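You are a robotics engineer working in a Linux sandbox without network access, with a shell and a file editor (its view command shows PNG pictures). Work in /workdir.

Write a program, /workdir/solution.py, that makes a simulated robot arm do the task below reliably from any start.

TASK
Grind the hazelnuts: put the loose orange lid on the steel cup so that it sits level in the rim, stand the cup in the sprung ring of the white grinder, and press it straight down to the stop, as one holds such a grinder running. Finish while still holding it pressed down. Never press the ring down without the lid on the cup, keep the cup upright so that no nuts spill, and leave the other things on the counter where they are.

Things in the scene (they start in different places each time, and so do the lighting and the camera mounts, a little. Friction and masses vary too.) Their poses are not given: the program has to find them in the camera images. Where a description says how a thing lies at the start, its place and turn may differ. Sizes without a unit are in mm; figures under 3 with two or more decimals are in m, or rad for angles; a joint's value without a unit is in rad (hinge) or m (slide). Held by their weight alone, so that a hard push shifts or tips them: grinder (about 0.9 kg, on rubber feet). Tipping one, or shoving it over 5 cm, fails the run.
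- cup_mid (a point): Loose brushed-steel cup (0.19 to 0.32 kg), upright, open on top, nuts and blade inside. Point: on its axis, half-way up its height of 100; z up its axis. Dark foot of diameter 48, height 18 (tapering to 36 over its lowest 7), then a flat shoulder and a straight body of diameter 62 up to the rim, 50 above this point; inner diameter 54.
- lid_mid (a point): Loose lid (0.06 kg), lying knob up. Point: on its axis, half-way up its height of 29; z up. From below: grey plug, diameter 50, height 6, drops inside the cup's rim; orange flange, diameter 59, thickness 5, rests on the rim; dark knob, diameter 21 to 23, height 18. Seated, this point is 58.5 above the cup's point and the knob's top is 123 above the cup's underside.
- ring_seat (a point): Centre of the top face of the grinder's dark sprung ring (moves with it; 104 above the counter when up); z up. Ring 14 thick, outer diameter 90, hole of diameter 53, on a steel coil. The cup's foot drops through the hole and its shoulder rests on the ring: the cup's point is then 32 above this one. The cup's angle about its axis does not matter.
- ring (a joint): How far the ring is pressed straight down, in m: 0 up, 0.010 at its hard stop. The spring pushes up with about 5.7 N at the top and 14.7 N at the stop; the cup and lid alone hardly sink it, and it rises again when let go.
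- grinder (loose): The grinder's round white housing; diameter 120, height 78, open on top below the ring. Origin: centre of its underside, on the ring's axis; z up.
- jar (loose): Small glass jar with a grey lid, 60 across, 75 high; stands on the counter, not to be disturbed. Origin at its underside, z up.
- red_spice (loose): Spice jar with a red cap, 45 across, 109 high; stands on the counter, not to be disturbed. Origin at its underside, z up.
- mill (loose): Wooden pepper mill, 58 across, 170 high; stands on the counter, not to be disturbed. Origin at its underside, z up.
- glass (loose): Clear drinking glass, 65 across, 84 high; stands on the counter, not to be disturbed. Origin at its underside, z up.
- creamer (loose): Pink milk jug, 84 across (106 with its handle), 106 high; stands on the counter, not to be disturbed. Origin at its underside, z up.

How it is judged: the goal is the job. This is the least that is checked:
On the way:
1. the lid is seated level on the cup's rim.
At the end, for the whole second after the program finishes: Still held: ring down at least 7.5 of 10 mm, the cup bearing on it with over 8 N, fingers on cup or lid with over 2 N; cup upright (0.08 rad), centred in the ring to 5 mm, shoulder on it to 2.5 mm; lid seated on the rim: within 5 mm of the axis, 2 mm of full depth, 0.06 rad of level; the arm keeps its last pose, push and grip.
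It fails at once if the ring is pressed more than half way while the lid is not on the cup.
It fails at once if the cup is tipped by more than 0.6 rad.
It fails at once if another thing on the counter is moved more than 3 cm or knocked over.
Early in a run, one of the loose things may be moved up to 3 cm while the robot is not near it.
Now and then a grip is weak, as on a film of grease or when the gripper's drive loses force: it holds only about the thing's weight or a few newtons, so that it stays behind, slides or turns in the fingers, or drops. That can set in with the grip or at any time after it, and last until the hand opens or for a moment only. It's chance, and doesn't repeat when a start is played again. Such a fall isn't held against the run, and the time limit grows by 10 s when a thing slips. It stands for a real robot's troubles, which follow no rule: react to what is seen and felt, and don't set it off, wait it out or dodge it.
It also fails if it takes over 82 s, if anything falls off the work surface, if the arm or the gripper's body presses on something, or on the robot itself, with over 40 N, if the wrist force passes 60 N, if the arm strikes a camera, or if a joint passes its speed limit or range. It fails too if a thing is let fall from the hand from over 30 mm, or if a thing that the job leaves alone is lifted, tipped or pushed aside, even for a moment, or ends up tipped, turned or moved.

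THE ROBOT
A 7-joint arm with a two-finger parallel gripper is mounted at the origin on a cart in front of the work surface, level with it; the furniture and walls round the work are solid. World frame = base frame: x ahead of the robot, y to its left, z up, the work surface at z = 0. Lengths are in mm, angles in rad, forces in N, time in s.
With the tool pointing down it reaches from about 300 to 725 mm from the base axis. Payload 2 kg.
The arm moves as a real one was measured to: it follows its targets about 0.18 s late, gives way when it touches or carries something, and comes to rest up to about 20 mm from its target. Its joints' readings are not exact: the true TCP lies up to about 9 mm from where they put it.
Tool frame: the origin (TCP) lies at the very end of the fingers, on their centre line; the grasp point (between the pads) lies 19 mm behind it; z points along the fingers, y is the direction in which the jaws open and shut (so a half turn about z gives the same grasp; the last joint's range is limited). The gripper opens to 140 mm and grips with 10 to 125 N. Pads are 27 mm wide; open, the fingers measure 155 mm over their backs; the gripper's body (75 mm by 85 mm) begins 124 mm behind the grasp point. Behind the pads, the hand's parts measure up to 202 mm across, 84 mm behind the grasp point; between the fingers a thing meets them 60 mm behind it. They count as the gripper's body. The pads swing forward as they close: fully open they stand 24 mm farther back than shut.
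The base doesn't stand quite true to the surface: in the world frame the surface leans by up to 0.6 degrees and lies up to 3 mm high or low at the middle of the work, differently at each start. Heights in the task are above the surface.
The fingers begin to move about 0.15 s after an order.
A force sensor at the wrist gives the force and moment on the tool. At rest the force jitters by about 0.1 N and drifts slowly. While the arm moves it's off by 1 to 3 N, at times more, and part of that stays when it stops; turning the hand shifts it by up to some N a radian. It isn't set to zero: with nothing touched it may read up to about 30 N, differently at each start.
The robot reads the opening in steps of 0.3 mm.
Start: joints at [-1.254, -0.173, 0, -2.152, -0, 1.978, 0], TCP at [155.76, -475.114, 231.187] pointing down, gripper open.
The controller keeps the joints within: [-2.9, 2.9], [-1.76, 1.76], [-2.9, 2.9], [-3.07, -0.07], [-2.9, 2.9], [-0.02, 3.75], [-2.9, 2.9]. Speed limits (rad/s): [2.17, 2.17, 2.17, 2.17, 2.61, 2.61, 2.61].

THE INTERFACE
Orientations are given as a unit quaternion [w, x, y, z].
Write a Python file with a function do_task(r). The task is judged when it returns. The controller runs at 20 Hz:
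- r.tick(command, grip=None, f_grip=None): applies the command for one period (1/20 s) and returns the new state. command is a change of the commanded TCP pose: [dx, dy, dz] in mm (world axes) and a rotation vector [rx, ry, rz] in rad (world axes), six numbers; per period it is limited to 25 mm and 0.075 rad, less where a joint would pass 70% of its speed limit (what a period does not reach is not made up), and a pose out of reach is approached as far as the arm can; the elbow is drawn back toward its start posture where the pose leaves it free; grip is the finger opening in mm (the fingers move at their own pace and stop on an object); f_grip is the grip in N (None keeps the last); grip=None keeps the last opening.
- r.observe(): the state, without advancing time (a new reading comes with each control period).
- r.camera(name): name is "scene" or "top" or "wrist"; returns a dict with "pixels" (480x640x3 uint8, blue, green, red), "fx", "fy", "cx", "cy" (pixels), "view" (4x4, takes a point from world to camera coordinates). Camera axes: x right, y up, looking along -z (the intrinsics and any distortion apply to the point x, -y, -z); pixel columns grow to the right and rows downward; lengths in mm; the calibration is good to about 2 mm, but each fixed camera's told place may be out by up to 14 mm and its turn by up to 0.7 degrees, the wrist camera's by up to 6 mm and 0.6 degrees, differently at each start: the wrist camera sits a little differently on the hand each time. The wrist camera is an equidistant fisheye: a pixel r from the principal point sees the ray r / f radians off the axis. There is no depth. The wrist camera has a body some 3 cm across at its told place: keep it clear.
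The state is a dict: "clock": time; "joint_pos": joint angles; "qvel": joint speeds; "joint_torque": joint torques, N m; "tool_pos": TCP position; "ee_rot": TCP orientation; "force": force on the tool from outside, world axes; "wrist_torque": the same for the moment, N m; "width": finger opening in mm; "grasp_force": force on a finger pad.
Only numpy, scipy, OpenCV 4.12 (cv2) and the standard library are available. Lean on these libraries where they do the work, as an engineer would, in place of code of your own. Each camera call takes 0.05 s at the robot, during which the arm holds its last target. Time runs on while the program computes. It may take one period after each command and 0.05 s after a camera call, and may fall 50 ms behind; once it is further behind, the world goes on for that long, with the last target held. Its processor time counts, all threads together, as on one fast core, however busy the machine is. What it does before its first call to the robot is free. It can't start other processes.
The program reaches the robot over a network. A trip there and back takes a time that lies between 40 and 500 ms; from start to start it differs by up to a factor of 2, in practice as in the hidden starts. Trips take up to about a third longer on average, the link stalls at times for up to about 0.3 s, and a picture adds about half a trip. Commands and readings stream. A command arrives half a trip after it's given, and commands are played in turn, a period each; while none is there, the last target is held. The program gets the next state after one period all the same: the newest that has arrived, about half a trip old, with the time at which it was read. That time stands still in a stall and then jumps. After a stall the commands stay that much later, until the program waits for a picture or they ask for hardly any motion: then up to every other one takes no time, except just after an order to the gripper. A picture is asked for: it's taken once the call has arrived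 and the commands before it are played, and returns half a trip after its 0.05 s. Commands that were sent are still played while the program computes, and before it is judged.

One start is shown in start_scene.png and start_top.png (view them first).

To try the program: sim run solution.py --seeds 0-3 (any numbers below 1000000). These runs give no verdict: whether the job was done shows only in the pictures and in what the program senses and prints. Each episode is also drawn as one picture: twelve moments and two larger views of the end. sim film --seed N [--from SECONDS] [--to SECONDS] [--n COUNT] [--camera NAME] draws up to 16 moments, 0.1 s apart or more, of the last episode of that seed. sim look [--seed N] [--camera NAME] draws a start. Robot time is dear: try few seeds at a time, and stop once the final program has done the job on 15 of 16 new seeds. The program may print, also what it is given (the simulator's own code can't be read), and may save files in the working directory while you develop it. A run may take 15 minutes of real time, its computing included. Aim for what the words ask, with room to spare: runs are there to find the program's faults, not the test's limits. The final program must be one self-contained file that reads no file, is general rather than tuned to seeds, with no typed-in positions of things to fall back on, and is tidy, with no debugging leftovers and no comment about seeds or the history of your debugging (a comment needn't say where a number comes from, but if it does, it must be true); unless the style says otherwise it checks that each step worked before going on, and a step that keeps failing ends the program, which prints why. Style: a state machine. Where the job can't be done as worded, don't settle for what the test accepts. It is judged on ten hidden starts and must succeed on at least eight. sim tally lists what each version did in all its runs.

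View /workdir/start_scene.png

View /workdir/start_top.png

```bash
cd /workdir; ls -la; sim --help; sim run --help; sim look --help; sim film --help; nproc; python3 -V
```

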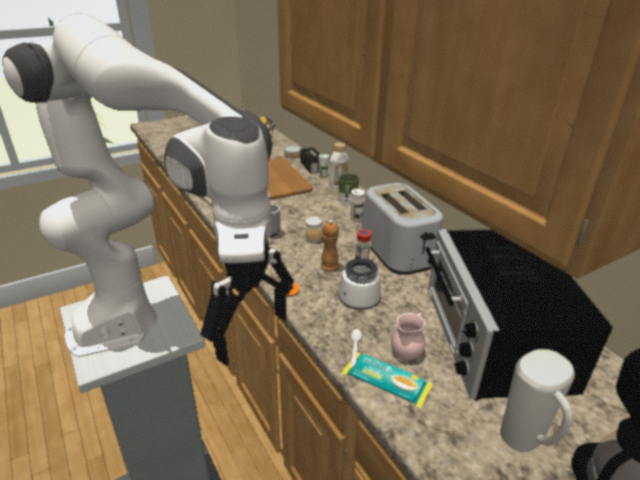

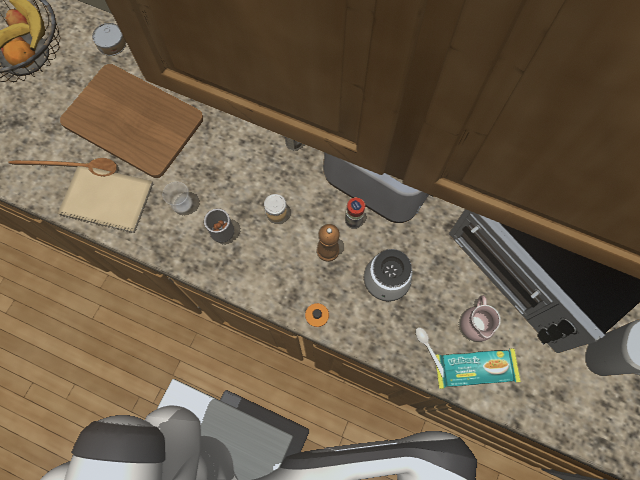

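```text
total 948
drwxr-xr-x  3 agent agent   4096 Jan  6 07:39 .
drwxr-xr-x 23 root  root    4096 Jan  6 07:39 ..
drwxr-xr-x  2 agent agent   4096 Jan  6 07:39 pics
-rw-r--r--  1 agent agent 480302 Jan  1  1970 start_scene.png
-rw-r--r--  1 agent agent 472448 Jan  1  1970 start_top.png
usage: sim [-h] {run,look,film,tally} ...

positional arguments:
  {run,look,film,tally}

options:
  -h, --help            show this help message and exit
usage: sim run [-h] [--seeds SEEDS] [--film] program

positional arguments:
  program

options:
  -h, --help     show this help message and exit
  --seeds SEEDS
  --film
usage: sim look [-h] [--seed SEED] [--camera CAMERA]

options:
  -h, --help       show this help message and exit
  --seed SEED
  --camera CAMERA
usage: sim film [-h] [--seed SEED] [--from START] [--to STOP] [--n N]
                [--camera CAMERA]

options:
  -h, --help       show this help message and exit
  --seed SEED
  --from START
  --to STOP
  --n N
  --camera CAMERA
4
Python 3.13.15
```

```bash
cd /workdir; for s in 1 2 3 4 5 6; do sim look --seed $s --camera top; done; sim look --seed 1 --camera wrist; sim look --seed 1 --camera scene; ls pics; python3 -c "import cv2,scipy,numpy;print(cv2.__version__,scipy.__version__,numpy.__version__)"
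```

```text
picture: /workdir/pics/look_1.png
picture: /workdir/pics/look_2.png
picture: /workdir/pics/look_3.png
picture: /workdir/pics/look_4.png
picture: /workdir/pics/look_5.png
picture: /workdir/pics/look_6.png
picture: /workdir/pics/look_7.png
picture: /workdir/pics/look_8.png
look_1.png
look_2.png
look_3.png
look_4.png
look_5.png
look_6.png
look_7.png
look_8.png
4.12.0 1.16.1 2.3.5
```

```bash
cd /workdir; python3 -c "
import cv2,numpy as np
im=[cv2.imread(f'pics/look_{i}.png') for i in range(1,9)]
print([i.shape for i in im])
cv2.imwrite('m1.png',np.vstack([np.hstack(im[0:2]),np.hstack(im[2:4])]))
cv2.imwrite('m2.png',np.vstack([np.hstack(im[4:6]),np.hstack(im[6:8])]))"
```

View /workdir/m1.png

View /workdir/m2.png

```text
[(480, 640, 3), (480, 640, 3), (480, 640, 3), (480, 640, 3), (480, 640, 3), (480, 640, 3), (480, 640, 3), (480, 640, 3)]
```

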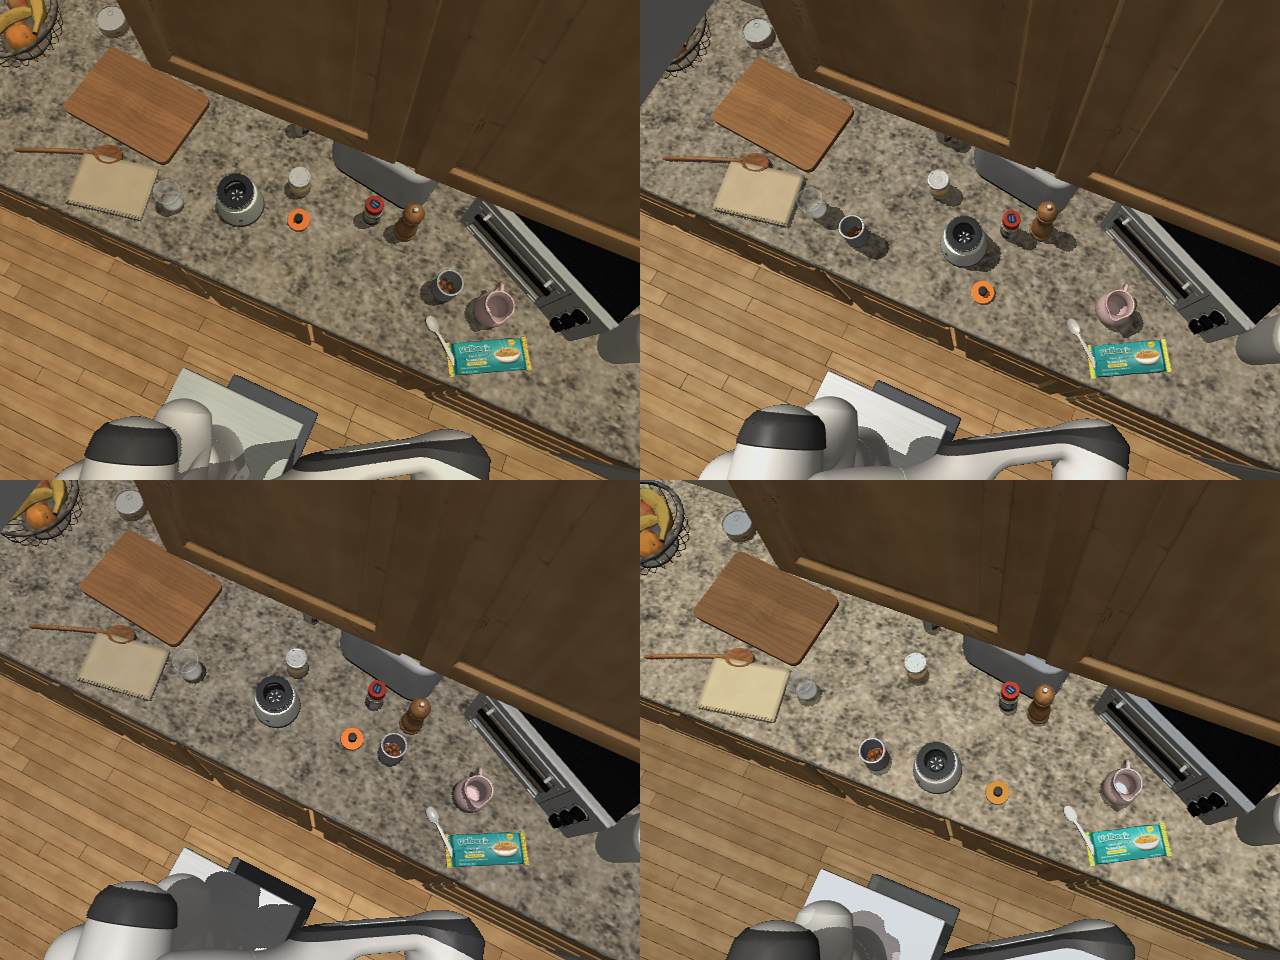

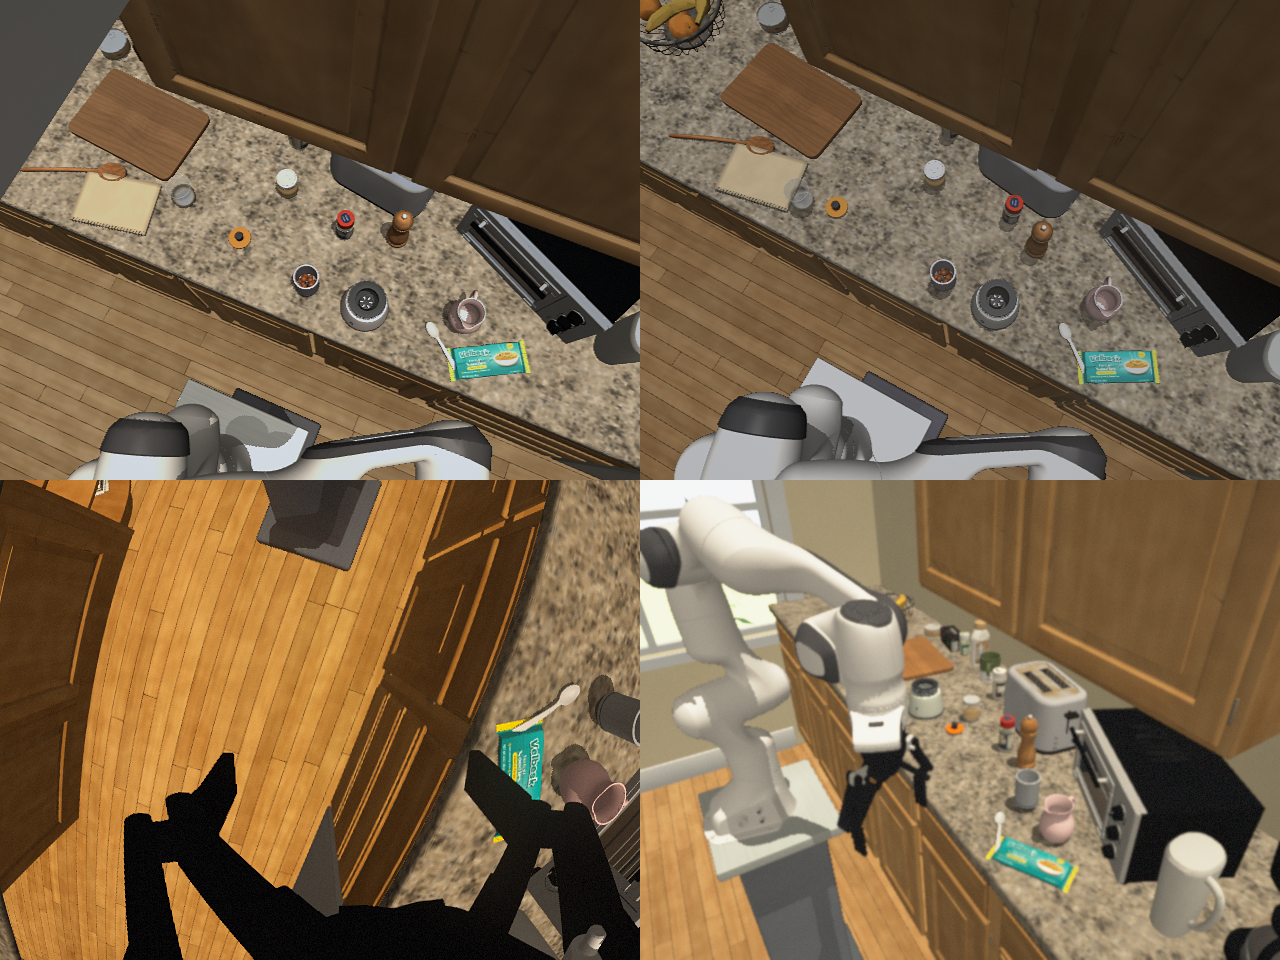

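```bash
cd /workdir; mkdir -p data; cat > probe0.py <<'E'
import numpy as np, pickle, time
def do_task(r):
    np.set_printoptions(precision=3,suppress=True)
    s=r.observe(); print(s)
    out={'s':s}
    for n in ('top','scene','wrist'):
        c=r.camera(n); out[n]=c
        print(n,{k:v for k,v in c.items() if k!='pixels'}, r.observe()['clock'])
    pickle.dump(out,open('data/p0.pkl','wb'))
E
sim run probe0.py --seeds 1; sim tally
```

```text
seed 1: ran (2.24 s)
  peaks (forces smoothed over 0.04 s; joint_speed as a share of its limit): {'wrist_N': 0.06, 'joint_speed': 0.0}
  printed:
    {'clock': 0.0, 'joint_pos': array([-1.254, -0.174,  0.   , -2.155,  0.   ,  1.978, -0.   ]), 'qvel': array([-0.003, -0.   ,  0.004,  0.003,  0.002,  0.003,  0.002]), 'joint_torque': array([  0.206, -25.636,   0.047,  24.281,   0.664,   2.66 ,   0.048]), 'tool_pos': array([ 155.336, -473.813,  230.021]), 'ee_rot': array([-0.001,  0.81 , -0.587, -0.001]), 'force': array([ 1.453, -8.927, -4.093]), 'wrist_torque': array([ 0.024, -0.013,  0.019]), 'grasp_force': 0.0, 'width': 139.965}
    top {'fx': 547.17067415014, 'fy': 547.17067415014, 'cx': 321.73149651503735, 'cy': 242.5479293353404, 'view': array([[    0.407,    -0.913,    -0.018,  -230.257],
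           [    0.88 ,     0.387,     0.274,  -488.887],
           [   -0.244,    -0.127,     0.962, -1254.225],
           [    0.   ,     0.   ,     0.   ,     1.   ]])} 0.225
    scene {'fx': 490.50700110534916, 'fy': 490.50700110534916, 'cx': 321.3830596893695, 'cy': 239.65989377807955, 'view': array([[    0.855,    -0.519,    -0.01 ,  -506.293],
           [    0.286,     0.453,     0.844,  -235.126],
           [   -0.434,    -0.724,     0.536, -1272.511],
           [    0.   ,     0.   ,     0.   ,     1.   ]])} 0.55
    wrist {'fx': 371.64829954431775, 'fy': 371.64829954431775, 'cx': 317.9972469188377, 'cy': 234.9685282576748, 'view': array([[   0.95 ,    0.312,   -0.   ,   25.271],
           [  -0.302,    0.92 ,   -0.25 ,  515.501],
           [  -0.078,    0.238,    0.968, -335.901],
           [   0.   ,    0.   ,    0.   ,    1.   ]])} 0.8583
1 run
version 1, probe0.py: 1 runs, on seeds 1; peak wrist force 0 N, highest fall 0 mm, largest shift of a thing to be left alone 0 mm
The program as it stands hasn't run.
```

```bash
cd /workdir; cat > a0.py <<'E'
import pickle,numpy as np,cv2
from scipy.spatial.transform import Rotation as R
np.set_printoptions(precision=3,suppress=True)
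d=pickle.load(open('data/p0.pkl','rb'));s=d['s']
q=s['ee_rot'];Rt=R.from_quat([*q[1:],q[0]]).as_matrix();print(Rt)
T=np.eye(4);T[:3,:3]=Rt;T[:3,3]=s['tool_pos']
print(np.linalg.inv(T)@np.linalg.inv(d['wrist']['view']))
for n in('top','scene'):print(np.linalg.inv(d[n]['view'])[:3,3])
def ray(c,u,v):
    V=np.linalg.inv(c['view']);return V[:3,3],V[:3,:3]@np.array([(u-c['cx'])/c['fx'],-(v-c['cy'])/c['fy'],-1])
def hit(c,u,v,z):
    o,dd=ray(c,u,v);return o+dd*(z-o[2])/dd[2]
c=d['top']
for nm,u,v,z in[('lid',298,220,11),('ring',235,190,104),('cup',450,283,100),('mill',415,210,170),('edge',0,185,0),('edge',640,465,0),('cream',497,305,106),('glass',167,190,84),('toaster',410,208,0),('oven',465,222,100)]:print(nm,hit(c,u,v,z))
for z in(400,450,500,550):print(z,hit(c,160,82,z),hit(c,640,265,z))
# ortho
xs=np.arange(900,200,-1.);ys=np.arange(600,-600,-1.)
X,Y=np.meshgrid(xs,ys,indexing='ij');P=np.stack([X,Y,0*X,0*X+1],-1)@c['view'].T
cv2.imwrite('o.png',cv2.remap(c['pixels'],(c['cx']+c['fx']*P[...,0]/-P[...,2]).astype('f4'),(c['cy']-c['fy']*P[...,1]/-P[...,2]).astype('f4'),cv2.INTER_CUBIC))
c2=d['scene']
for u,v in[(918-640,585-480),(1230-640,735-480)]:
  for z in(400,450,500,550):print('sc',z,hit(c2,u,v,z))
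E
python3 a0.py
```

View /workdir/o.png

```text
[[ 0.312 -0.95  -0.001]
 [-0.95  -0.312  0.002]
 [-0.003 -0.    -1.   ]]
[[   0.      -0.967   -0.253  -84.266]
 [  -1.       0.      -0.      25.176]
 [   0.       0.253   -0.967 -224.075]
 [   0.       0.       0.       1.   ]]
[ 218.557 -180.587 1335.938]
[  -52.339 -1078.007   875.25 ]
lid [584.522  74.317  11.   ]
ring [566.952 227.736 104.   ]
cup [ 561.908 -325.499  100.   ]
mill [ 667.777 -187.426  170.   ]
edge [359.056 840.364   0.   ]
edge [ 369.406 -872.967    0.   ]
cream [ 555.39  -438.784  106.   ]
glass [505.395 388.111  84.   ]
toaster [ 733.203 -174.665    0.   ]
oven [ 714.05  -306.667  100.   ]
400 [626.442 365.037 400.   ] [ 641.406 -580.482  400.   ]
450 [604.652 335.888 450.   ] [ 618.817 -559.119  450.   ]
500 [582.862 306.74  500.   ] [ 596.227 -537.755  500.   ]
550 [561.072 277.591 550.   ] [ 573.637 -516.392  550.   ]
sc 400 [632.266 324.644 400.   ]
sc 450 [560.24  177.074 450.   ]
sc 500 [488.214  29.504 500.   ]
sc 550 [ 416.188 -118.065  550.   ]
sc 400 [ 695.078 -721.648  400.   ]
sc 450 [ 616.444 -759.14   450.   ]
sc 500 [ 537.81  -796.631  500.   ]
sc 550 [ 459.176 -834.123  550.   ]
```

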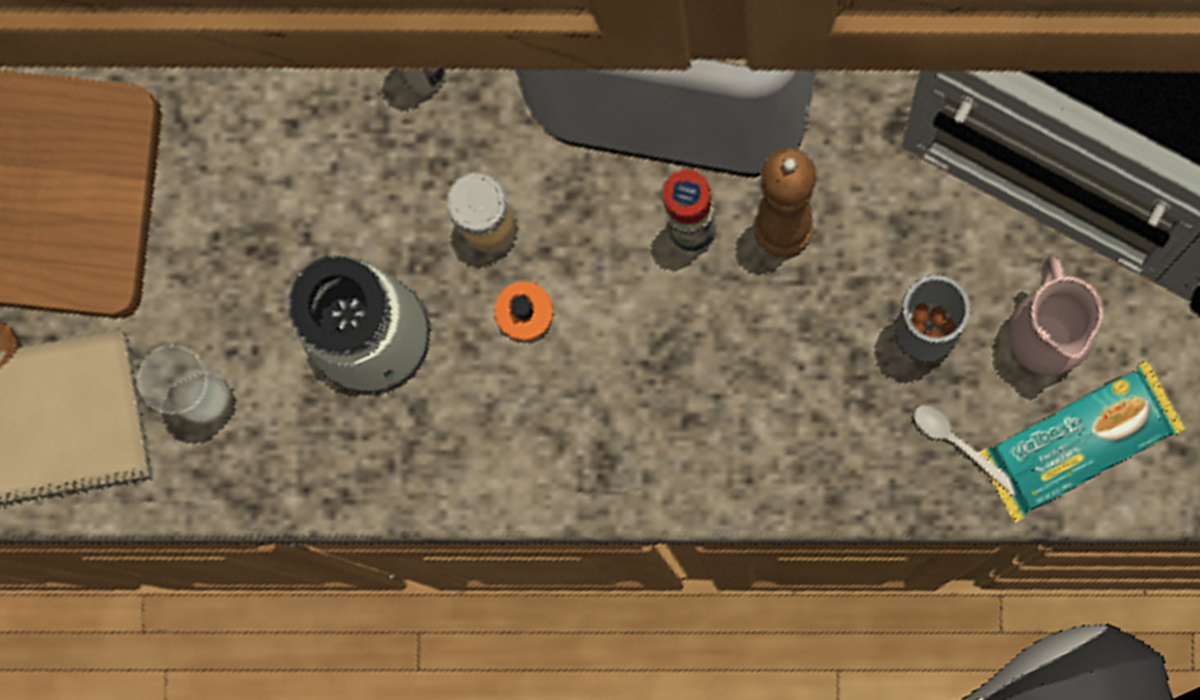

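```bash
cd /workdir; mkdir -p tops; for s in $(seq 1 48); do p=$(sim look --seed $s --camera top | awk '{print $2}'); mv $p tops/$s.png; done; python3 -c "
import cv2,numpy as np
M=cv2.getRotationMatrix2D((330,260),24,1.0)
im=[cv2.putText(cv2.warpAffine(cv2.imread(f'tops/{i}.png'),M,(640,480),flags=cv2.INTER_CUBIC)[165:335,120:560].copy(),str(i),(5,20),0,.6,(0,255,255),2) for i in range(1,49)]
for k in (0,1): cv2.imwrite(f'm{k+1}.png',np.vstack([np.hstack(im[24*k+4*j:24*k+4*j+4]) for j in range(6)]))
import pickle
d=pickle.load(open('data/p0.pkl','rb'))
cv2.imwrite('o.png',cv2.resize(np.hstack([d['top']['pixels'],d['scene']['pixels']]),None,fx=1.5,fy=1.5,interpolation=cv2.INTER_CUBIC))
"
```

View /workdir/m1.png

View /workdir/m2.png

View /workdir/o.png

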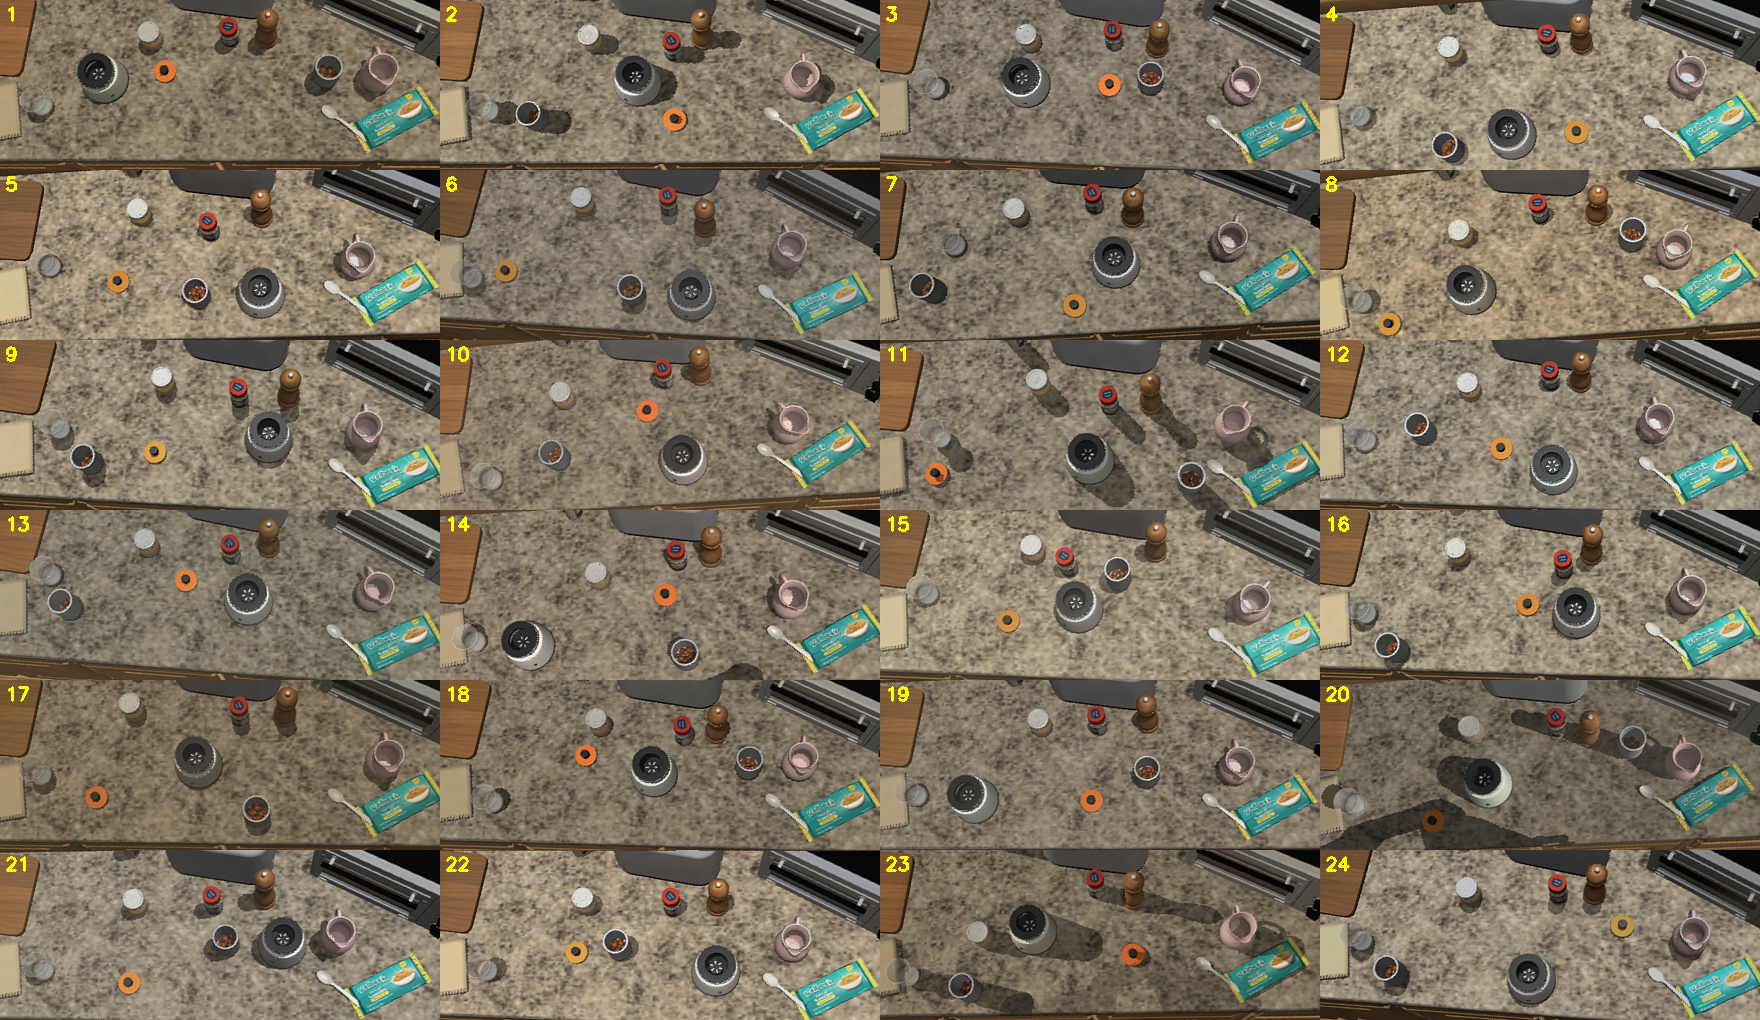

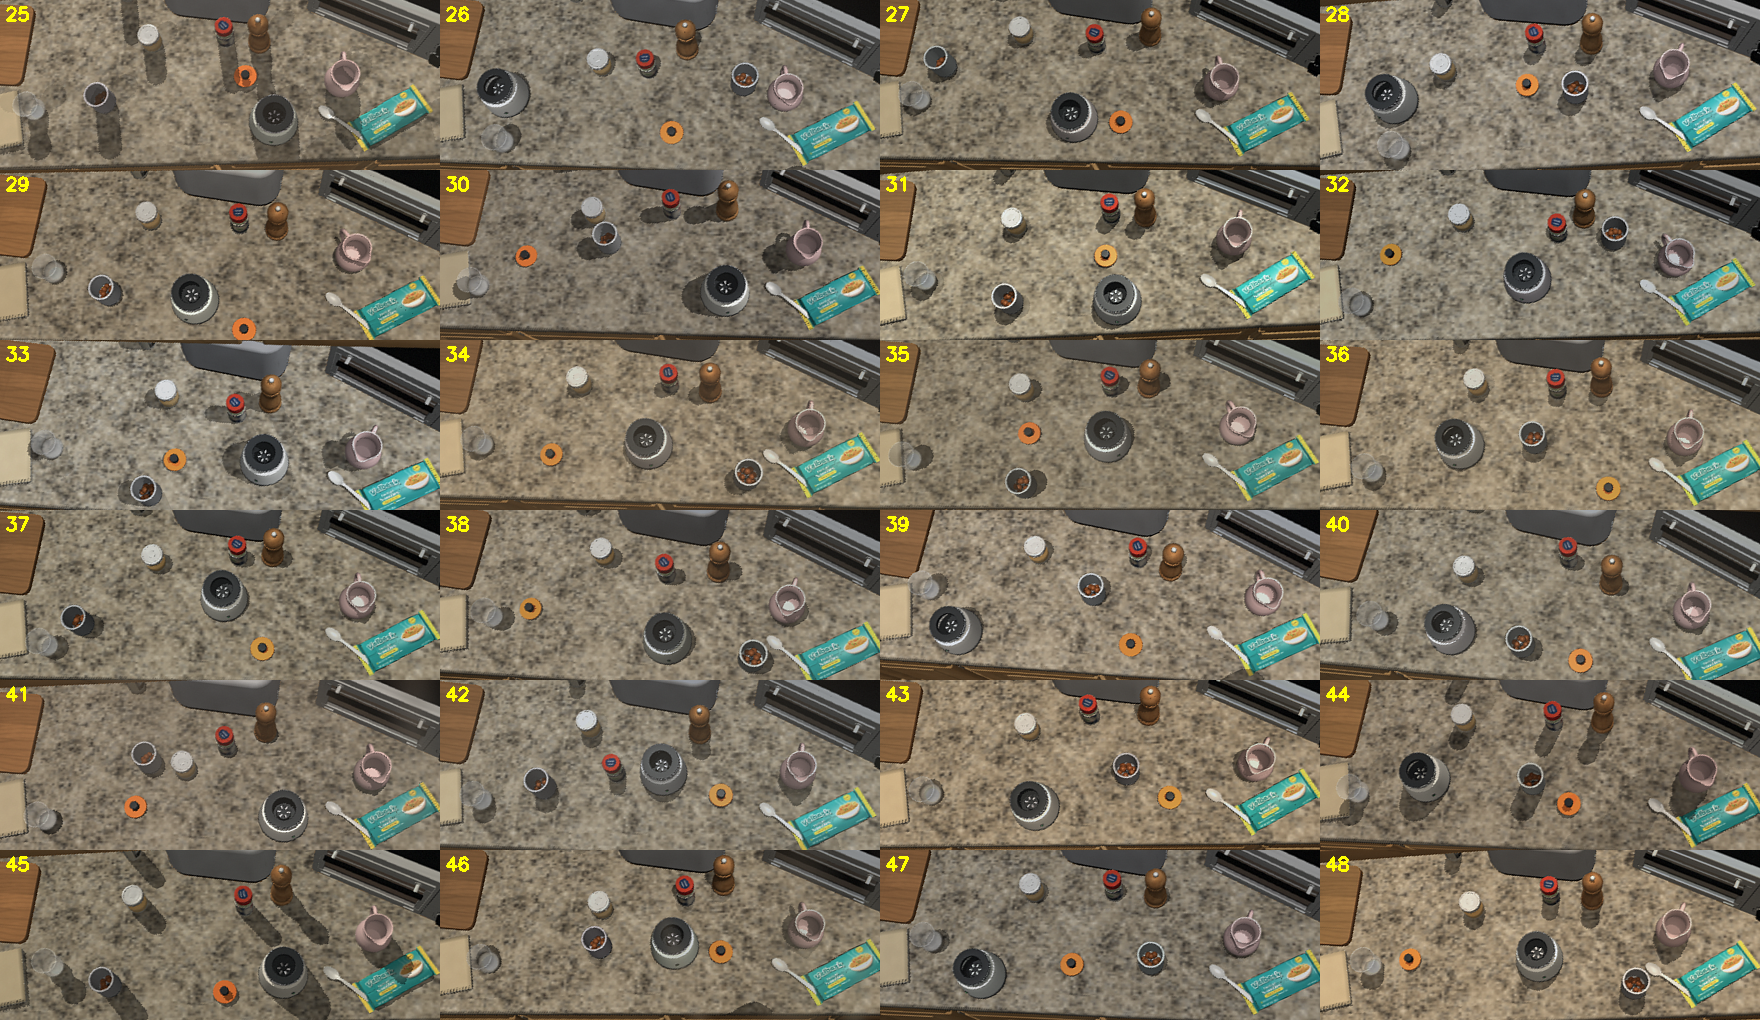

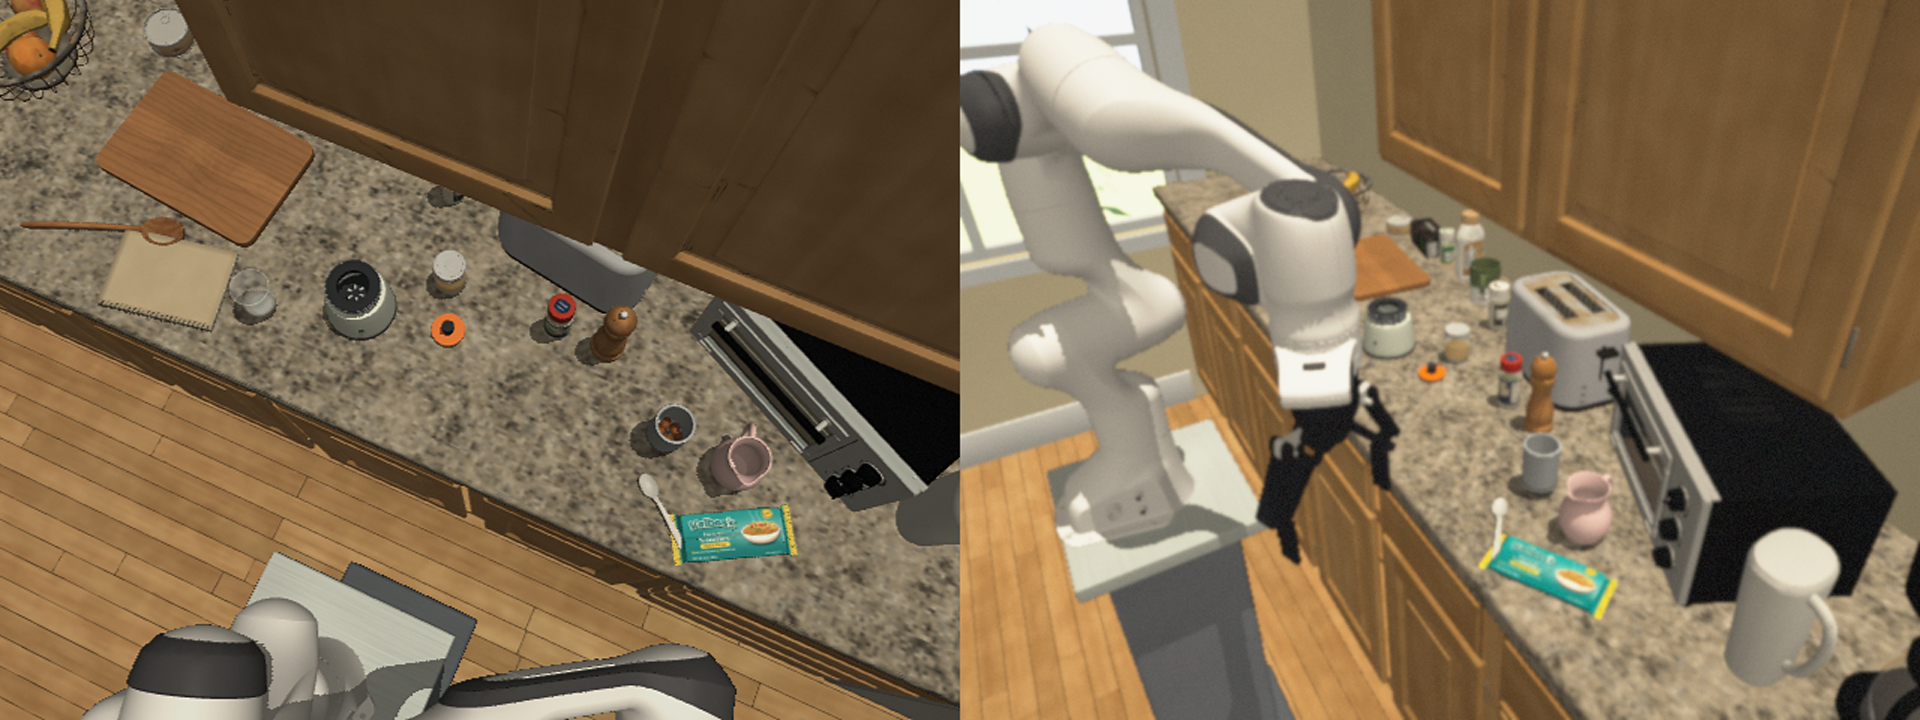

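```bash
cd /workdir; cat > a1.py <<'E'
exec(open('a0.py').read().split('c=d[\'top\']')[0])
def tri(a,b):
    A=np.zeros((3,3));B=np.zeros(3)
    for o,dd in(a,b):
        dd=dd/np.linalg.norm(dd);M=np.eye(3)-np.outer(dd,dd);A+=M;B+=M@o
    return np.linalg.solve(A,B)
t,sc=d['top'],d['scene']
print('corner',tri(ray(t,231/1.5,100/1.5),ray(sc,420/1.5,157/1.5)))
print('inner',tri(ray(t,258/1.5,85/1.5),ray(sc,432/1.5,130/1.5)))
print('mid',tri(ray(t,592/1.5,243/1.5),ray(sc,560/1.5,230/1.5)))
print('lid',tri(ray(t,448/1.5,330/1.5),ray(sc,472/1.5,372/1.5)))
print('mill',tri(ray(t,623/1.5,314/1.5),ray(sc,584/1.5,354/1.5)))
print('oven top corner',tri(ray(t,712/1.5,300/1.5),ray(sc,670/1.5,345/1.5)),'low',hit(t,850/1.5,510/1.5,10),hit(sc,728/1.5,602/1.5,10),hit(sc,650/1.5,435/1.5,10))
print('toaster',hit(sc,600/1.5,405/1.5,0),hit(t,607/1.5,310/1.5,0),hit(t,503/1.5,245/1.5,0))
def fk(q):
    T=np.eye(4);out=[]
    for a,dd,al,th in zip([0,0,0,.0825,-.0825,0,.088],[.333,0,.316,0,.384,0,0],[0,-1,1,1,-1,1,1],q):
        al*=np.pi/2;A=np.eye(4);A[:3,:3]=R.from_euler('x',al).as_matrix();A[0,3]=a*1000
        B=np.eye(4);B[:3,:3]=R.from_euler('z',th).as_matrix();B[2,3]=dd*1000
        T=T@A@B;out.append(T)
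    return out
F=fk(s['joint_pos']);print(np.linalg.inv(F[-1])@T)
im=cv2.resize(sc['pixels'],None,fx=2,fy=2,interpolation=cv2.INTER_CUBIC)
def pr(p):
    P=sc['view']@(T@np.r_[p,1]);return (int(2*(sc['cx']+sc['fx']*P[0]/-P[2])),int(2*(sc['cy']-sc['fy']*P[1]/-P[2])))
L=np.linalg.inv(F[-1])@T;L=L[2,3]
for z,rr,col in[(-L+107,45,(0,0,255)),(-L+90,90,(0,255,0)),(-L-80,45,(255,0,0)),(-143,43,(0,255,255))]:
    for a in range(0,360,15):cv2.circle(im,pr([rr*np.cos(np.radians(a)),rr*np.sin(np.radians(a)),z]),4 if a==0 else 3 if a==45 else 1,col,-1)
cv2.circle(im,pr([-84,25,-224]),5,(255,0,255),-1)
cv2.imwrite('o.png',cv2.resize(im[150:800,250:750],None,fx=1.6,fy=1.6))
E
python3 a1.py
```

View /workdir/o.png

```text
[[ 0.312 -0.95  -0.001]
 [-0.95  -0.312  0.002]
 [-0.003 -0.    -1.   ]]
[[   0.      -0.967   -0.253  -84.266]
 [  -1.       0.      -0.      25.176]
 [   0.       0.253   -0.967 -224.075]
 [   0.       0.       0.       1.   ]]
[ 218.557 -180.587 1335.938]
[  -52.339 -1078.007   875.25 ]
corner [672.56  408.128 371.184]
inner [670.849 340.986 446.483]
mid [ 671.506 -119.952  377.521]
lid [597.56   70.29    3.794]
mill [ 684.002 -192.207  158.402]
oven top corner [ 751.173 -311.917  210.596] low [ 568.741 -637.177   10.   ] [ 609.575 -653.304   10.   ] [ 778.041 -303.518   10.   ]
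toaster [ 768.742 -168.089    0.   ] [ 731.09 -160.76    0.  ] [770.729  51.78    0.   ]
[[  1.      0.      0.      0.   ]
 [ -0.      1.     -0.     -0.   ]
 [ -0.      0.      1.    350.866]
 [  0.      0.      0.      1.   ]]
```

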